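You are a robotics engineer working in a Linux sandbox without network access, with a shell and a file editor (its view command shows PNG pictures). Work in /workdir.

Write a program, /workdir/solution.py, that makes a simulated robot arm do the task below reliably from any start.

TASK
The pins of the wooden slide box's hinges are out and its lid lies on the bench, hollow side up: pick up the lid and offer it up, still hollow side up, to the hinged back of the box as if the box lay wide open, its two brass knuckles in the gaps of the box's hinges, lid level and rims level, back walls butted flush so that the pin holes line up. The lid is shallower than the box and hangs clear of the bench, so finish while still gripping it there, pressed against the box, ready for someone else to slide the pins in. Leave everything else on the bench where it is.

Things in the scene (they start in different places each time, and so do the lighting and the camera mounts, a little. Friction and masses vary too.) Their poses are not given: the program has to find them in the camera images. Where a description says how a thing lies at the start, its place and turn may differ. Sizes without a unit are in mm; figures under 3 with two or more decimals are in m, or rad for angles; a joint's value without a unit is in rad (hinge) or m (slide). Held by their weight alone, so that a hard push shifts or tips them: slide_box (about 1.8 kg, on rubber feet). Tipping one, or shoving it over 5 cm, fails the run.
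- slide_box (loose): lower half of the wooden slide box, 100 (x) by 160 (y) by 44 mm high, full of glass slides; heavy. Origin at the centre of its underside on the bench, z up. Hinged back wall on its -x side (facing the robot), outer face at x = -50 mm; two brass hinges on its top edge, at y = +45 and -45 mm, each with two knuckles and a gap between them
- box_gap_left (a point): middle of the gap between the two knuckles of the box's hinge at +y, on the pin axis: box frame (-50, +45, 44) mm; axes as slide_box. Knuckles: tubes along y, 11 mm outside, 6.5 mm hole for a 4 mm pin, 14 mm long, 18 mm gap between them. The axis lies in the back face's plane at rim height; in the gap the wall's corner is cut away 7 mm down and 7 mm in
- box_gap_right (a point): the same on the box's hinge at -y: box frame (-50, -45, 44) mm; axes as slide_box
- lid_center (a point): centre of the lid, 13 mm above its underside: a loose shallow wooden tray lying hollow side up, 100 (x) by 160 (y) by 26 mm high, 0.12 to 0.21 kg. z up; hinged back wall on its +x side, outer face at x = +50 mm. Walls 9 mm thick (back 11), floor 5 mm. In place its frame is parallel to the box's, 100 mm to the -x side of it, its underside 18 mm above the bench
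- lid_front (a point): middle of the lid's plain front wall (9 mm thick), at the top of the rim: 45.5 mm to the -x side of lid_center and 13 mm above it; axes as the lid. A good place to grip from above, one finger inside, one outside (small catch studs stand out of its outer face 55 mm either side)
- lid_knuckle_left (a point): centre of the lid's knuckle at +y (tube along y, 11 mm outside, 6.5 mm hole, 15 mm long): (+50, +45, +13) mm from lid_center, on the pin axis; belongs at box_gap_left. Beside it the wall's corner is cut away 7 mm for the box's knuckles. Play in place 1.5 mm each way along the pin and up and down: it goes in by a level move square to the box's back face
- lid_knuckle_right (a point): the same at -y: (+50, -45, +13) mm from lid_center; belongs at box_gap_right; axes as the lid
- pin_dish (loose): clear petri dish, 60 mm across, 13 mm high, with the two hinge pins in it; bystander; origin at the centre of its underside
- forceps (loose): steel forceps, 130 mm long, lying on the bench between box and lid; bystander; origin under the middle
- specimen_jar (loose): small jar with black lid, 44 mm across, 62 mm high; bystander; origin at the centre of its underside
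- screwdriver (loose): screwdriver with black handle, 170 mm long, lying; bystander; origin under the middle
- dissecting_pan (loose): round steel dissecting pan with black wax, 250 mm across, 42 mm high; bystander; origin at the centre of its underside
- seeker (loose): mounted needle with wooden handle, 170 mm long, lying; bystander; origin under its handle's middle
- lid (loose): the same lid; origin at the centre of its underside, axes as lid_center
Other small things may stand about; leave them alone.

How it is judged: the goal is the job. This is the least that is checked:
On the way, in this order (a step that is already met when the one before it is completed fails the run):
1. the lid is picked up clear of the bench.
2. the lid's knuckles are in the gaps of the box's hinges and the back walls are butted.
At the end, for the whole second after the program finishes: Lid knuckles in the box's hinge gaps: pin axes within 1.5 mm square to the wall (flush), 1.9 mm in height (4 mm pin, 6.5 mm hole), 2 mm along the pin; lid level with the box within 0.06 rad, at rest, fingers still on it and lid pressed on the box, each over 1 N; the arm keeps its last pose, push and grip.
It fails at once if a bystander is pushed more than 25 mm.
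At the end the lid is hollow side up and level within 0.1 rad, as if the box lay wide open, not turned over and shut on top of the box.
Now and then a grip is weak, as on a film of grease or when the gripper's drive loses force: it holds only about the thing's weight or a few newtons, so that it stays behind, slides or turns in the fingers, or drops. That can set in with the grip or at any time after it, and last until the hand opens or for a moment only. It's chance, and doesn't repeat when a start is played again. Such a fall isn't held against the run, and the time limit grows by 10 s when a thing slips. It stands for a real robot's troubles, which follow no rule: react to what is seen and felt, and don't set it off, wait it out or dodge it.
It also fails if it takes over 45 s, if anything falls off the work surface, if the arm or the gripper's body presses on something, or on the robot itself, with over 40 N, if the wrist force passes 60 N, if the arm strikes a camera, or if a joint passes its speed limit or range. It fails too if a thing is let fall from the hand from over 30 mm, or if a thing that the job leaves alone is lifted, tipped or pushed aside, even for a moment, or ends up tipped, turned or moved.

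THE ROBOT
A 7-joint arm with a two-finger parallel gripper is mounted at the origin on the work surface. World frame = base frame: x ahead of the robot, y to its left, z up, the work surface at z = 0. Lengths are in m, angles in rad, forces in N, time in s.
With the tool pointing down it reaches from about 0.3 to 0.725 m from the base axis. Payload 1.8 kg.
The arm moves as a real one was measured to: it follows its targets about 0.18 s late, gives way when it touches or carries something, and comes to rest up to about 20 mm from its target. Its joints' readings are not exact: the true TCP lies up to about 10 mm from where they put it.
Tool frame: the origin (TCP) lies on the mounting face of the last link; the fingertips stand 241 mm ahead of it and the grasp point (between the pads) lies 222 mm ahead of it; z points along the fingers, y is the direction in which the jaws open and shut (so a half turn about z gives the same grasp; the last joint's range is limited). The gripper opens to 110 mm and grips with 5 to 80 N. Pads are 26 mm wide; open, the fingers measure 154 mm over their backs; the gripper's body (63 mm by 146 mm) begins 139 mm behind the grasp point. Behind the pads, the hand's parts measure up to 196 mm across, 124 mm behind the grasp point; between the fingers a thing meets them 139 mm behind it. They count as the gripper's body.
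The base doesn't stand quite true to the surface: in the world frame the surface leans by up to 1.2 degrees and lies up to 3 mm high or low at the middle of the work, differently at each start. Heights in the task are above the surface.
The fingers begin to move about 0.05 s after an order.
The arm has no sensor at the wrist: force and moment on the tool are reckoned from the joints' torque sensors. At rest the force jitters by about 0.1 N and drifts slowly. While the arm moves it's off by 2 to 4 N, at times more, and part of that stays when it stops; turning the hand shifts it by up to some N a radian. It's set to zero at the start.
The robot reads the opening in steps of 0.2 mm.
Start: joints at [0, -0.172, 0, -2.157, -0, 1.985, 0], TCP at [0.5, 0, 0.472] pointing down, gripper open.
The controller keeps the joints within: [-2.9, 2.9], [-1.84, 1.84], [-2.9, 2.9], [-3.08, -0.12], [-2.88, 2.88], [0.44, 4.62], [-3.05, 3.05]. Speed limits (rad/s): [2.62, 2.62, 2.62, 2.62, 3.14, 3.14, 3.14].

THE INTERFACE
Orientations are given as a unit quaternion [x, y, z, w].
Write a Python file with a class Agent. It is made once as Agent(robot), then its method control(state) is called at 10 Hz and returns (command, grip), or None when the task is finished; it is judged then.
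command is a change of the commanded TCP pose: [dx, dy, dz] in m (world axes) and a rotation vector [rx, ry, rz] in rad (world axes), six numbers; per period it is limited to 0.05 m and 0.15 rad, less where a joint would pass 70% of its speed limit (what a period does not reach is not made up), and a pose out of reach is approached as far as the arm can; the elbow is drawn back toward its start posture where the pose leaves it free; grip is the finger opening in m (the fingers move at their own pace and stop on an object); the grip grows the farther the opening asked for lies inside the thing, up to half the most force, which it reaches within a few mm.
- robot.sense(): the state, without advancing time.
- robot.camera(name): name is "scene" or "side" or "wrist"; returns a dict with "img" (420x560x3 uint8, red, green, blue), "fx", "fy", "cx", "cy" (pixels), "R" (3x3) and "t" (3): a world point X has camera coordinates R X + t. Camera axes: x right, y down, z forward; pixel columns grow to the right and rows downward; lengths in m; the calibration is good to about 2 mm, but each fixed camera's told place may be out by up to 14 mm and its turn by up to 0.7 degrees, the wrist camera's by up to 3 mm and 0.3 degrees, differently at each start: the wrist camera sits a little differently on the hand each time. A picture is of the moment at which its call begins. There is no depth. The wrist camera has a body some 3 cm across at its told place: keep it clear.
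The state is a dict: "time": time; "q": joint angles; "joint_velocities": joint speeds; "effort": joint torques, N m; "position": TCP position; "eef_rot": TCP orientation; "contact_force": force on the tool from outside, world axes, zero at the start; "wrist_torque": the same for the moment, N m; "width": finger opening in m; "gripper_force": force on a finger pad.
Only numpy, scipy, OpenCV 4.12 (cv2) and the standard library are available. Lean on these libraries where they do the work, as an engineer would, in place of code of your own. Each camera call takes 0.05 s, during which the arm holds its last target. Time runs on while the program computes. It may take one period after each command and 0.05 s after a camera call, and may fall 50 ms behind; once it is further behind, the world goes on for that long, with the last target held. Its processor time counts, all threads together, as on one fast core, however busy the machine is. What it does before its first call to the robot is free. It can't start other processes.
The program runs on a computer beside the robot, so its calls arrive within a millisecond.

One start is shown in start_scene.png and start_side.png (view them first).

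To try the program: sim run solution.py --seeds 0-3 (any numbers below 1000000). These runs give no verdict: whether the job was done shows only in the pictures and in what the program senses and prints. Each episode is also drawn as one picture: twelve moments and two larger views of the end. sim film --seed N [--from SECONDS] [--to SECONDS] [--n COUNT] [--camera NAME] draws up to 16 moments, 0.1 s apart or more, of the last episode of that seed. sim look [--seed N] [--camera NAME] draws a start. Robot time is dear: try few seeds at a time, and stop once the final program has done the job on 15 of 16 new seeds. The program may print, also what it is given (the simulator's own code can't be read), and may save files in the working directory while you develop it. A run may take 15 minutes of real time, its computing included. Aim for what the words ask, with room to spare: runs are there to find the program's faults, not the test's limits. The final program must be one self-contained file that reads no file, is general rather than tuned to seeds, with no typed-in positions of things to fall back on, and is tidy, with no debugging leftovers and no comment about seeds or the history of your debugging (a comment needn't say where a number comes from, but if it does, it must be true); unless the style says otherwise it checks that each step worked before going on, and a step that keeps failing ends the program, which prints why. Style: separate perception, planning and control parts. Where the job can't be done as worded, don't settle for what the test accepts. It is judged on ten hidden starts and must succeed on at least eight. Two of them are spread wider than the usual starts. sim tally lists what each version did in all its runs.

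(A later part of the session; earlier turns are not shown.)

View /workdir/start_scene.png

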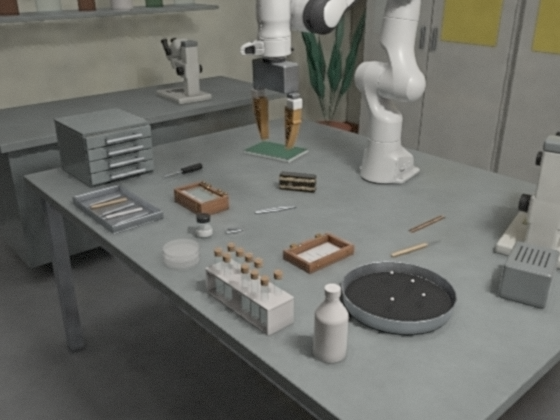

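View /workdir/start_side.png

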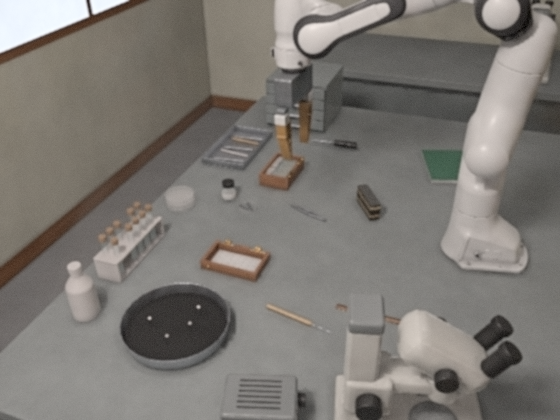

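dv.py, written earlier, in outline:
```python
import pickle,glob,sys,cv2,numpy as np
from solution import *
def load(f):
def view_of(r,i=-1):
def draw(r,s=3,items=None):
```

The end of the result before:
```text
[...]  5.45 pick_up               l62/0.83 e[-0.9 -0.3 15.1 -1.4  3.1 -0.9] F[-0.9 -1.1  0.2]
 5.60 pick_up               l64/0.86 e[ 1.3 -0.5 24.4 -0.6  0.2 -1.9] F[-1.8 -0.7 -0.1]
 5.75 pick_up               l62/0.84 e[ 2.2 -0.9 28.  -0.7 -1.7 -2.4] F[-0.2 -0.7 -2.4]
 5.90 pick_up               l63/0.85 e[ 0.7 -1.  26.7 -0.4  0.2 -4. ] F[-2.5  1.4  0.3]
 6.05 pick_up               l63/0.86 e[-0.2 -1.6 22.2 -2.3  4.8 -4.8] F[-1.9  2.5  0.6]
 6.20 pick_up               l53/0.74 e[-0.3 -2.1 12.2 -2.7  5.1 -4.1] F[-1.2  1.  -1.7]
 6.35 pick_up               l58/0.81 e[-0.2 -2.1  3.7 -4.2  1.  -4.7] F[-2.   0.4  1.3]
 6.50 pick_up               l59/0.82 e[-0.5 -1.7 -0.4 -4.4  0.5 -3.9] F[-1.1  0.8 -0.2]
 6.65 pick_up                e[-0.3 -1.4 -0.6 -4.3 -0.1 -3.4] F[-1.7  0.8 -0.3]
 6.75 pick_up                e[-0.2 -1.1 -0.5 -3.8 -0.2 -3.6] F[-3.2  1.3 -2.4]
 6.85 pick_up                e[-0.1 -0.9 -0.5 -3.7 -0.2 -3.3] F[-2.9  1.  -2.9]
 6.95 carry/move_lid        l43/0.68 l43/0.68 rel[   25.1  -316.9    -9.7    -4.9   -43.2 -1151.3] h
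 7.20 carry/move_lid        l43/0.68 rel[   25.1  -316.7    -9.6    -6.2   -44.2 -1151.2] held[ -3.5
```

```bash
cd /workdir && cat > ft.py <<'E'
import glob,numpy as np,sol_v1,solution
from dv import load
from numpy.linalg import inv
np.set_printoptions(precision=1,suppress=True,linewidth=220)
def vw(m,r):
    st,c=r['shots'][-1]; t=m.tool_pose(st['q']+r['err'][:7]); return m.View(c,st,t,t@r['mount']@m.from_six(r['err'][7:]))
for i,f in enumerate(sorted(glob.glob('d/r_*'))):
    L=load(f); out='%2d '%i; P=[]
    for r in L:
        if not r['shots'] or r['held'] is not None or r['st']['time']>11: continue
        if r['ph']=='pick_up':
            A=[m.track(vw(m,r),m.LID,r['lid'],(5e-3,3e-3,.01,.03),r['lid'],(m.BOX,r['box'])) for m in (sol_v1,solution)]
            P.append([A[0].support,A[1].support,np.abs((inv(A[0].T)@A[1].T)[:3,3]).max()*1e3])
        else:
            A=[m.find_tray(vw(m,r),m.LID) for m in (sol_v1,solution)]
            if A[0] or A[1]: out+=' '+'/'.join('%.2f'%a.support if a else 'none' for a in A)+('(%.1f)'%(np.abs((inv(A[0].T)@A[1].T)[:3,3]).max()*1e3) if A[0] and A[1] else '')
    P=np.array(P); print(out,'| pick min %.2f/%.2f diff %.1f'%(P[:,0].min(),P[:,1].min(),P[:,2].max()) if len(P) else '')
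E
python3 ft.py
```

```text
 0  0.85/0.88(0.3) 0.98/0.97(0.0) | pick min 0.94/0.94 diff 0.0
 1  0.90/0.90(0.0) 0.84/0.84(0.0) | pick min 0.76/0.78 diff 0.1
 2  0.95/0.95(0.4) 0.84/0.83(0.0) | pick min 0.77/0.77 diff 0.0
 3  0.98/0.99(1.9) 0.96/0.96(0.0) | pick min 0.77/0.77 diff 0.0
 4  0.94/0.96(0.2) 0.97/0.96(0.1) | pick min 0.90/0.90 diff 0.0
 5  0.90/0.90(0.0) 0.86/0.86(0.0) | pick min 0.79/0.80 diff 0.1
 6  0.98/0.98(0.0) 0.90/0.90(0.0) | pick min 0.95/0.95 diff 0.0
 7  0.90/0.90(0.1) 0.80/0.80(0.0) | pick min 0.77/0.77 diff 0.0
 8  0.90/0.90(0.2) 0.92/0.92(0.0) | pick min 0.80/0.80 diff 0.0
 9  0.88/0.88(0.0) 0.94/0.94(0.0) | pick min 0.91/0.90 diff 0.0
10  0.90/0.90(0.0) 0.86/0.86(0.0) | pick min 0.81/0.81 diff 0.0
11  0.90/0.90(0.2) | pick min 0.84/0.84 diff 0.0
12  0.97/0.97(0.2) | pick min 0.93/0.93 diff 0.0
13  0.93/0.94(0.3) | pick min 0.88/0.88 diff 0.1
14  0.86/0.86(0.0) 0.93/0.93(0.0) | pick min 0.88/0.88 diff 0.0
15  0.89/0.89(0.0) | pick min 0.90/0.90 diff 0.0
16  0.85/0.88(0.2) 0.99/0.99(0.0) | pick min 0.97/0.97 diff 0.0
17  0.89/0.89(0.0) | pick min 0.89/0.89 diff 0.0
18  0.85/0.88(0.3) 1.00/1.00(0.0) | pick min 0.93/0.93 diff 0.0
19  0.71/0.76(0.6) | pick min 0.90/0.90 diff 0.1
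20  0.94/0.96(0.0) 0.83/0.83(0.1) | pick min 0.88/0.88 diff 0.0
21  0.85/0.88(0.3) | pick min 0.97/0.97 diff 0.0
22  0.85/0.88(0.3) | pick min 0.96/0.96 diff 0.0
23  0.99/0.99(0.1) 0.87/0.86(0.0) | pick min 0.86/0.86 diff 0.0
24  0.71/0.76(0.6) | pick min 0.93/0.93 diff 0.1
25  0.77/0.77(0.0) | pick min 0.91/0.88 diff 0.0
26  0.61/0.61(0.0) 0.75/0.87(0.2) | pick min 0.92/0.93 diff 0.0
27  0.88/0.90(0.2) 0.84/0.84(0.1) | pick min 0.88/0.88 diff 0.0
28  0.99/0.99(0.0) 0.83/0.83(0.0) | pick min 0.81/0.80 diff 0.1
29  0.88/0.88(0.2) | pick min 0.88/0.86 diff 0.1
30  0.87/0.87(0.0) 0.90/0.90(0.0) | pick min 0.86/0.86 diff 0.0
31  0.52/0.77(13.6) 0.80/0.93(0.1) | pick min 0.73/0.89 diff 1.7
```

```bash
cd /workdir && sim run solution.py --seeds 125-130 | grep -v "drawn\|printed"; sim tally | tail -1
```

```text
seed 125: ran (18.79 s, 0.19 s of it while the program computed)
  peaks (forces smoothed over 0.04 s; joint_speed as a share of its limit): {'wrist_N': 4.51, 'joint_speed': 0.42}
      8.1 s: the lid is up
     17.5 s: done: knuckles off by 0.4 mm square to the wall, 0.2 mm along the pin and 0.4 mm in height; tilt 0.003 rad; pressing with 2.2 N
seed 126: ran (30.41 s, 0.51 s of it while the program computed)
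  peaks (forces smoothed over 0.04 s; joint_speed as a share of its limit): {'wrist_N': 4.34, 'joint_speed': 0.5}
     10.4 s: the lid is up
     11.6 s: the lid has slipped in the fingers; gripping afresh
     20.0 s: the lid is up
     29.1 s: done: knuckles off by 0.1 mm square to the wall, 0.1 mm along the pin and 0.2 mm in height; tilt 0.003 rad; pressing with 4.2 N
seed 127: ran (19.87 s, 0.22 s of it while the program computed)
  peaks (forces smoothed over 0.04 s; joint_speed as a share of its limit): {'wrist_N': 3.8, 'joint_speed': 0.42}
      8.9 s: the lid is up
     18.6 s: done: knuckles off by 0.4 mm square to the wall, 0.3 mm along the pin and 0.5 mm in height; tilt 0.001 rad; pressing with 4.9 N
seed 128: ran (23.78 s, 0.28 s of it while the program computed)
  peaks (forces smoothed over 0.04 s; joint_speed as a share of its limit): {'wrist_N': 4.04, 'joint_speed': 0.42}
     10.6 s: the lid is up
     22.5 s: done: knuckles off by 0.2 mm square to the wall, 0.3 mm along the pin and 0.1 mm in height; tilt 0.002 rad; pressing with 3.4 N
seed 129: ran (19.62 s, 0.28 s of it while the program computed)
  peaks (forces smoothed over 0.04 s; joint_speed as a share of its limit): {'wrist_N': 3.86, 'joint_speed': 0.45}
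      8.5 s: the lid is up
     18.3 s: done: knuckles off by 0.4 mm square to the wall, 0.3 mm along the pin and 0.5 mm in height; tilt 0.003 rad; pressing with 2.5 N
seed 130: ran (20.37 s, 0.23 s of it while the program computed)
  peaks (forces smoothed over 0.04 s; joint_speed as a share of its limit): {'wrist_N': 4.1, 'joint_speed': 0.42}
      9.0 s: the lid is up
     19.1 s: done: knuckles off by 0.3 mm square to the wall, 0.3 mm along the pin and 0.2 mm in height; tilt 0.001 rad; pressing with 3.8 N
6 run
version 24, solution.py as it stands: 6 runs, on seeds 125-130; peak wrist force 4 N, highest fall 0 mm, largest shift of a thing to be left alone 0 mm
```

```bash
cd /workdir && sim run solution.py --seeds 131-136 | grep -v "drawn\|printed"; sim tally | tail -1
```

```text
seed 131: ran (21.81 s, 0.21 s of it while the program computed)
  peaks (forces smoothed over 0.04 s; joint_speed as a share of its limit): {'wrist_N': 4.31, 'joint_speed': 0.58}
      9.5 s: the lid is up
     20.5 s: done: knuckles off by 0.2 mm square to the wall, 0.6 mm along the pin and 0.2 mm in height; tilt 0.003 rad; pressing with 5.8 N
seed 132: ran (21.18 s, 0.18 s of it while the program computed)
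  peaks (forces smoothed over 0.04 s; joint_speed as a share of its limit): {'wrist_N': 4.0, 'joint_speed': 0.42}
      8.3 s: the lid is up
     19.9 s: done: knuckles off by 0.4 mm square to the wall, 0.3 mm along the pin and 0.4 mm in height; tilt 0.004 rad; pressing with 5.3 N
seed 133: ran (20.77 s, 0.22 s of it while the program computed)
  peaks (forces smoothed over 0.04 s; joint_speed as a share of its limit): {'wrist_N': 4.06, 'joint_speed': 0.42}
      8.9 s: the lid is up
     19.5 s: done: knuckles off by 0.2 mm square to the wall, 0.2 mm along the pin and 0.3 mm in height; tilt 0.002 rad; pressing with 2.8 N
seed 134: ran (26.92 s, 0.17 s of it while the program computed)
  peaks (forces smoothed over 0.04 s; joint_speed as a share of its limit): {'wrist_N': 10.04, 'joint_speed': 0.42}
     11.0 s: the lid is up
     19.6 s: something stands in the lid's way 40 mm above its place; backing off
     22.6 s: something stands in the lid's way 40 mm above its place; backing off
     25.6 s: giving up: 3 offers have failed: something stands in the lid's way 41 mm above its place
seed 135: ran (23.3 s, 0.15 s of it while the program computed)
  peaks (forces smoothed over 0.04 s; joint_speed as a share of its limit): {'wrist_N': 3.55, 'joint_speed': 0.55}
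      9.7 s: the lid is up
     22.0 s: done: knuckles off by 0.3 mm square to the wall, 0.0 mm along the pin and 0.6 mm in height; tilt 0.005 rad; pressing with 3.0 N
seed 136: ran (20.94 s, 0.19 s of it while the program computed)
  peaks (forces smoothed over 0.04 s; joint_speed as a share of its limit): {'wrist_N': 4.29, 'joint_speed': 0.42}
      9.1 s: the lid is up
     19.6 s: done: knuckles off by 0.5 mm square to the wall, 0.5 mm along the pin and 0.3 mm in height; tilt 0.002 rad; pressing with 5.2 N
6 run
version 24, solution.py as it stands: 12 runs, on seeds 125-136; peak wrist force 10 N, highest fall 0 mm, largest shift of a thing to be left alone 3 mm
```

```bash
cd /workdir && cp $(ls -t pics/film_*_134.png | head -1) z.png; sim run solution.py --seeds 137-141 | grep -v "drawn\|printed"; sim tally | tail -1
```

View /workdir/z.png

```text
seed 137: ran (20.27 s, 0.17 s of it while the program computed)
  peaks (forces smoothed over 0.04 s; joint_speed as a share of its limit): {'wrist_N': 4.01, 'joint_speed': 0.56}
      8.7 s: the lid is up
     19.0 s: done: knuckles off by 0.2 mm square to the wall, 0.5 mm along the pin and 0.0 mm in height; tilt 0.002 rad; pressing with 4.7 N
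seed 138: ran (20.51 s, 0.16 s of it while the program computed)
  peaks (forces smoothed over 0.04 s; joint_speed as a share of its limit): {'wrist_N': 3.57, 'joint_speed': 0.5}
      9.1 s: the lid is up
     19.2 s: done: knuckles off by 0.4 mm square to the wall, 0.7 mm along the pin and 0.2 mm in height; tilt 0.005 rad; pressing with 3.7 N
seed 139: ran (22.3 s, 0.2 s of it while the program computed)
  peaks (forces smoothed over 0.04 s; joint_speed as a share of its limit): {'wrist_N': 4.28, 'joint_speed': 0.59}
      9.7 s: the lid is up
     21.0 s: done: knuckles off by 0.8 mm square to the wall, 0.1 mm along the pin and 0.2 mm in height; tilt 0.002 rad; pressing with 3.9 N
seed 140: ran (33.72 s, 0.28 s of it while the program computed)
  peaks (forces smoothed over 0.04 s; joint_speed as a share of its limit): {'wrist_N': 4.63, 'joint_speed': 0.57}
     10.2 s: the lid is up
     11.1 s: the lid has slipped in the fingers; gripping afresh
     19.0 s: the lid is up
     32.4 s: done: knuckles off by 0.2 mm square to the wall, 0.3 mm along the pin and 0.2 mm in height; tilt 0.003 rad; pressing with 3.7 N
seed 141: ran (22.3 s, 0.25 s of it while the program computed)
  peaks (forces smoothed over 0.04 s; joint_speed as a share of its limit): {'wrist_N': 3.97, 'joint_speed': 0.51}
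      9.1 s: the lid is up
     21.0 s: done: knuckles off by 0.4 mm square to the wall, 0.4 mm along the pin and 0.4 mm in height; tilt 0.001 rad; pressing with 6.2 N
5 run
version 24, solution.py as it stands: 17 runs, on seeds 125-141; peak wrist force 10 N, highest fall 0 mm, largest shift of a thing to be left alone 3 mm
```

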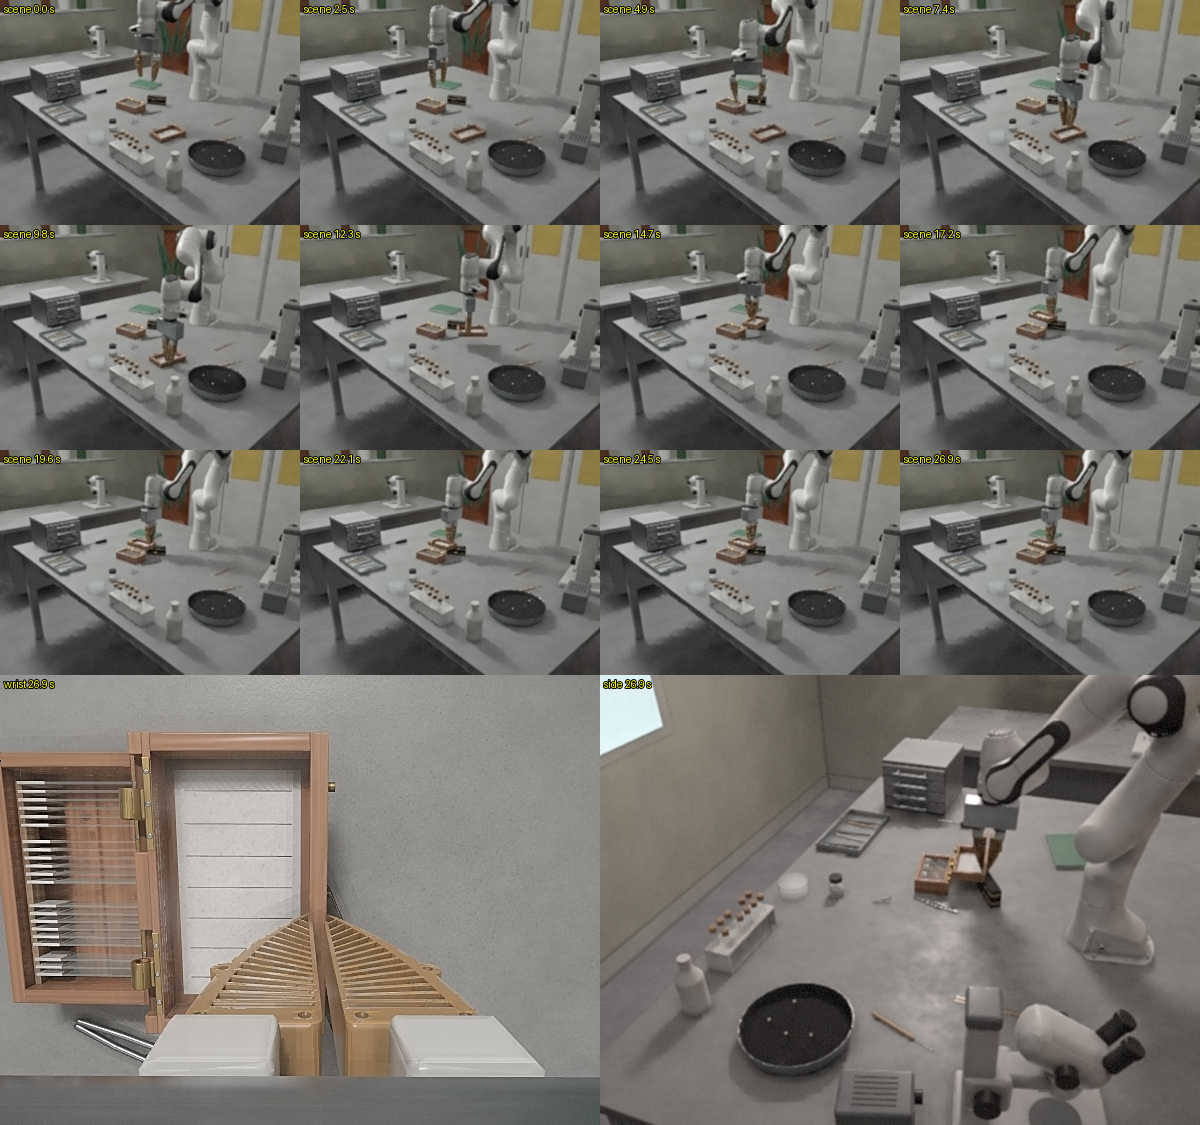

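```bash
cd /workdir && python3 - <<'E'
import cv2,glob,os,numpy as np
I=[]
for s in range(126,142):
    f=sorted(glob.glob(f'pics/film_*_{s}.png'),key=os.path.getmtime)[-1]
    o=cv2.imread(f)[675:1125,:600]; o=cv2.resize(o,(500,375),interpolation=cv2.INTER_AREA); cv2.putText(o,str(s),(230,25),0,.8,(0,255,255),2); I.append(o)
cv2.imwrite('z.png',np.vstack([np.hstack(I[k:k+4]) for k in range(0,16,4)]))
E
awk 'length>120' solution.py; python3 -m pyflakes solution.py; grep -nE "seed|open\(|pickle|debug" solution.py; for n in $(grep -oP '^\s*def \K\w+' solution.py); do [ $(grep -cw $n solution.py) -lt 2 ] && echo unused $n; done; wc -l solution.py; sim tally | tail -14; rm -rf d
```

View /workdir/z.png

```text
966 solution.py
versions 1-12: 25 runs
version 13, inj1.py: 1 runs, on seeds 13; peak wrist force 9 N, highest fall 0 mm, largest shift of a thing to be left alone 44 mm
version 14, inj2.py: 1 runs, on seeds 14; peak wrist force 4 N, highest fall 1 mm, largest shift of a thing to be left alone 0 mm
version 15, inj3.py: 1 runs, on seeds 12; peak wrist force 4 N, highest fall 3 mm, largest shift of a thing to be left alone 21 mm
version 16, dev.py: 3 runs, on seeds 12-13,235; peak wrist force 11 N, highest fall 0 mm, largest shift of a thing to be left alone 0 mm
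version 17, inj1.py: 1 runs, on seeds 15; peak wrist force 4 N, highest fall 0 mm, largest shift of a thing to be left alone 0 mm
version 18, inj2.py: 1 runs, on seeds 16; peak wrist force 14 N, highest fall 42 mm, largest shift of a thing to be left alone 0 mm
version 19, inj3.py: 1 runs, on seeds 17; peak wrist force 10 N, highest fall 2 mm, largest shift of a thing to be left alone 0 mm
version 20, solution.py: 16 runs, on seeds 100-115; peak wrist force 5 N, highest fall 0 mm, largest shift of a thing to be left alone 6 mm
version 21, dev.py: 3 runs, on seeds 100-101,113; peak wrist force 4 N, highest fall 0 mm, largest shift of a thing to be left alone 1 mm
version 22, solution.py: 10 runs, on seeds 116-125; peak wrist force 4 N, highest fall 0 mm, largest shift of a thing to be left alone 0 mm
version 23, dev.py: 1 runs, on seeds 125; peak wrist force 4 N, highest fall 0 mm, largest shift of a thing to be left alone 0 mm
version 24, solution.py as it stands: 17 runs, on seeds 125-141; peak wrist force 10 N, highest fall 0 mm, largest shift of a thing to be left alone 3 mm
```

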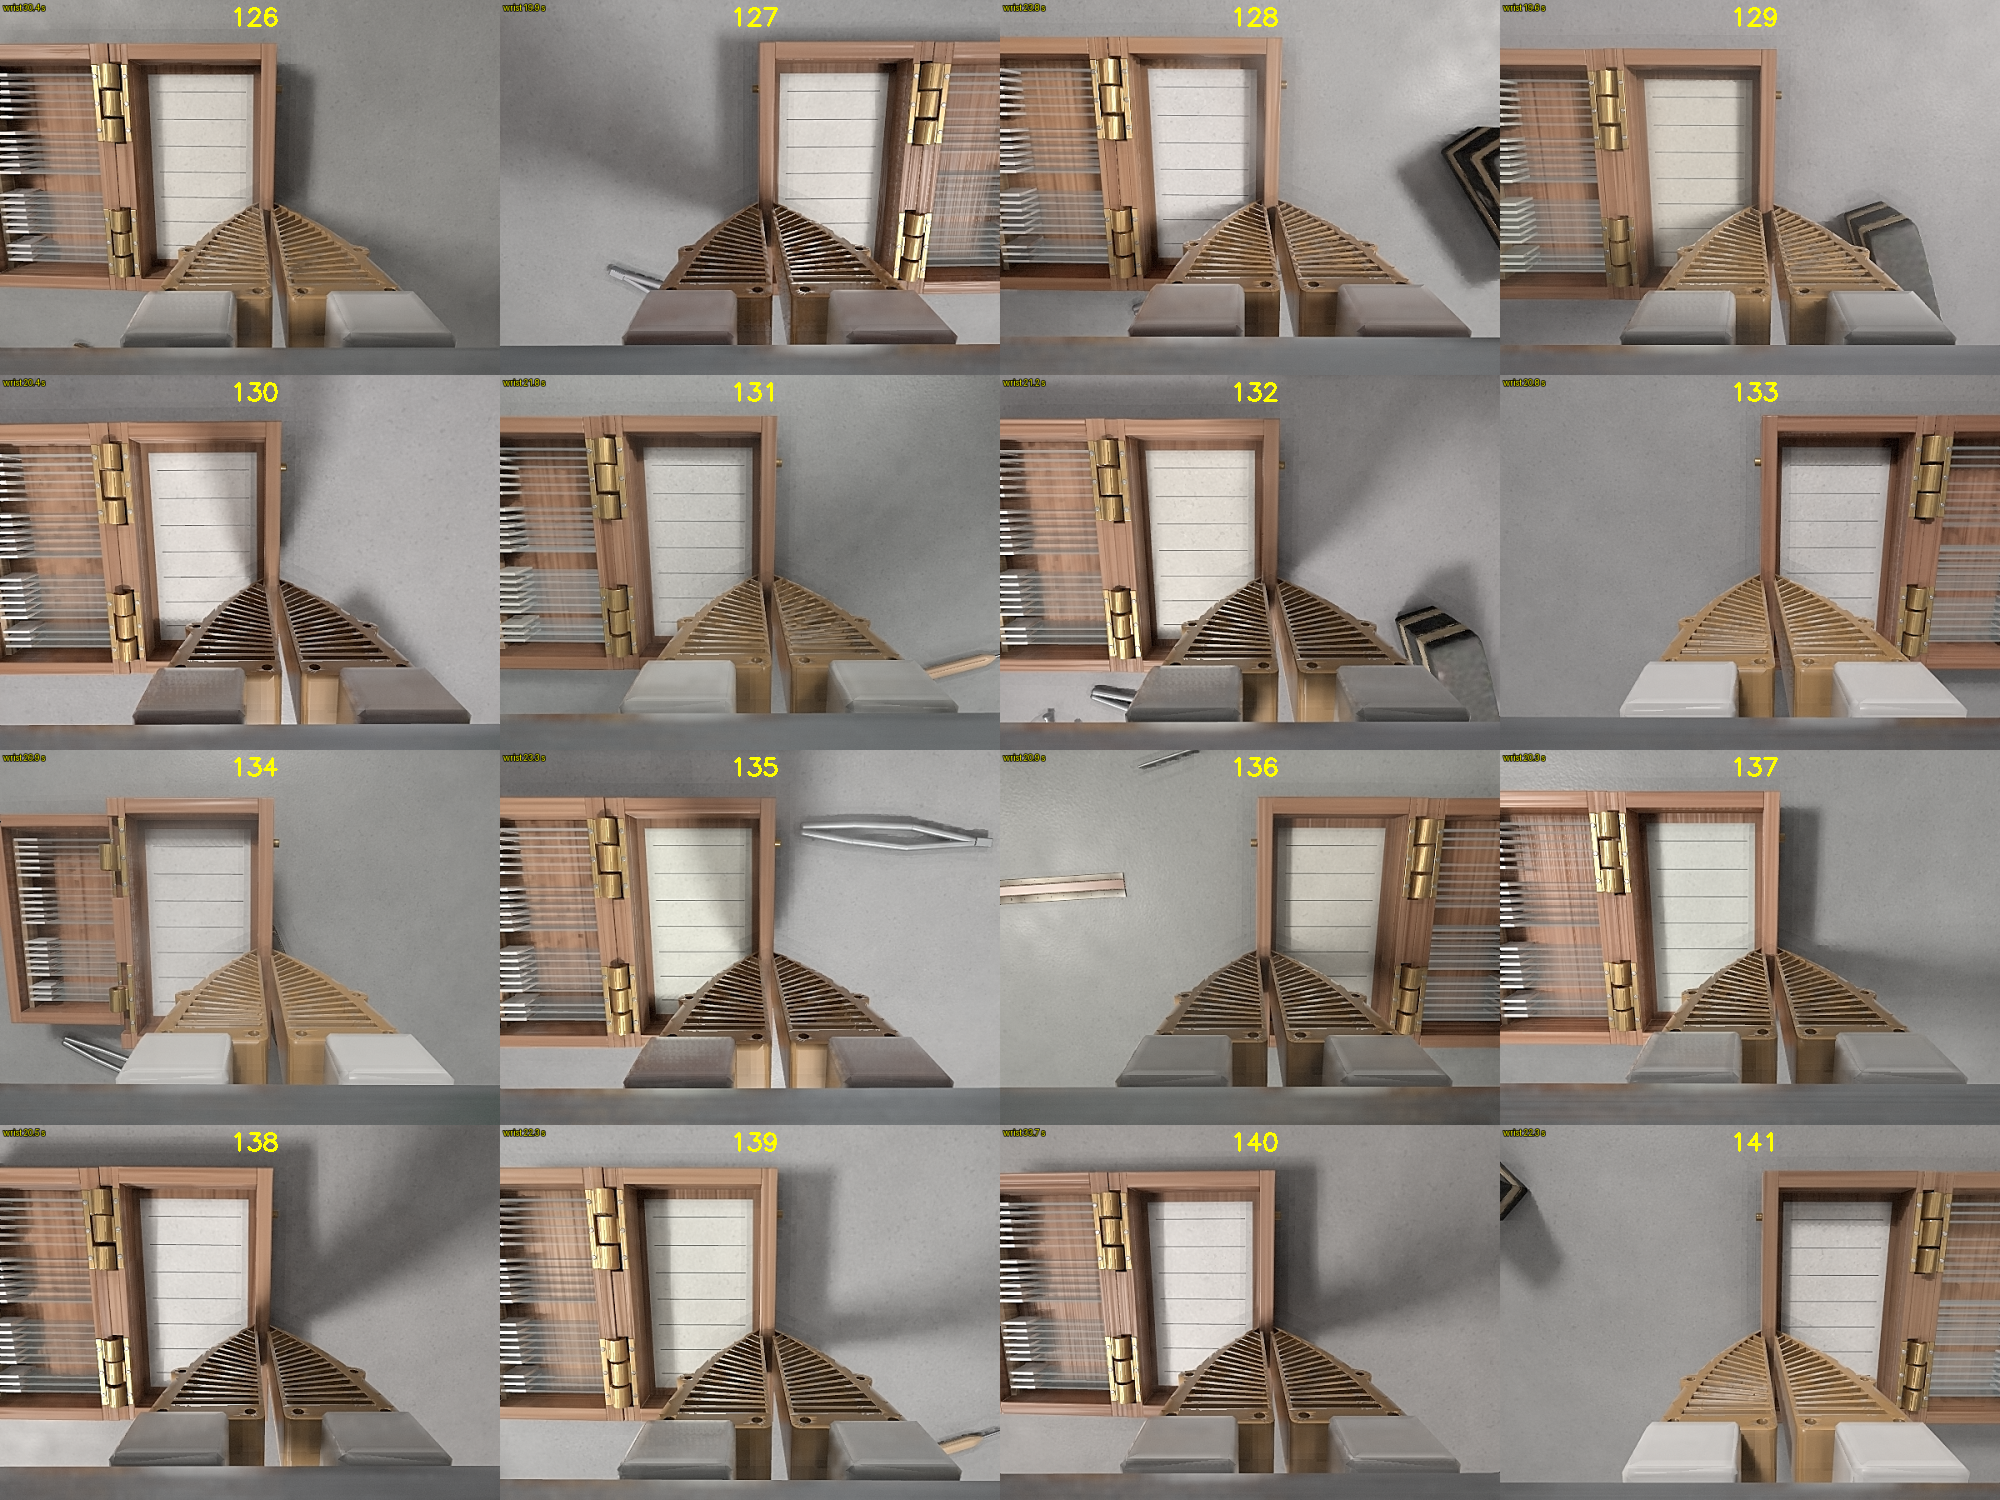

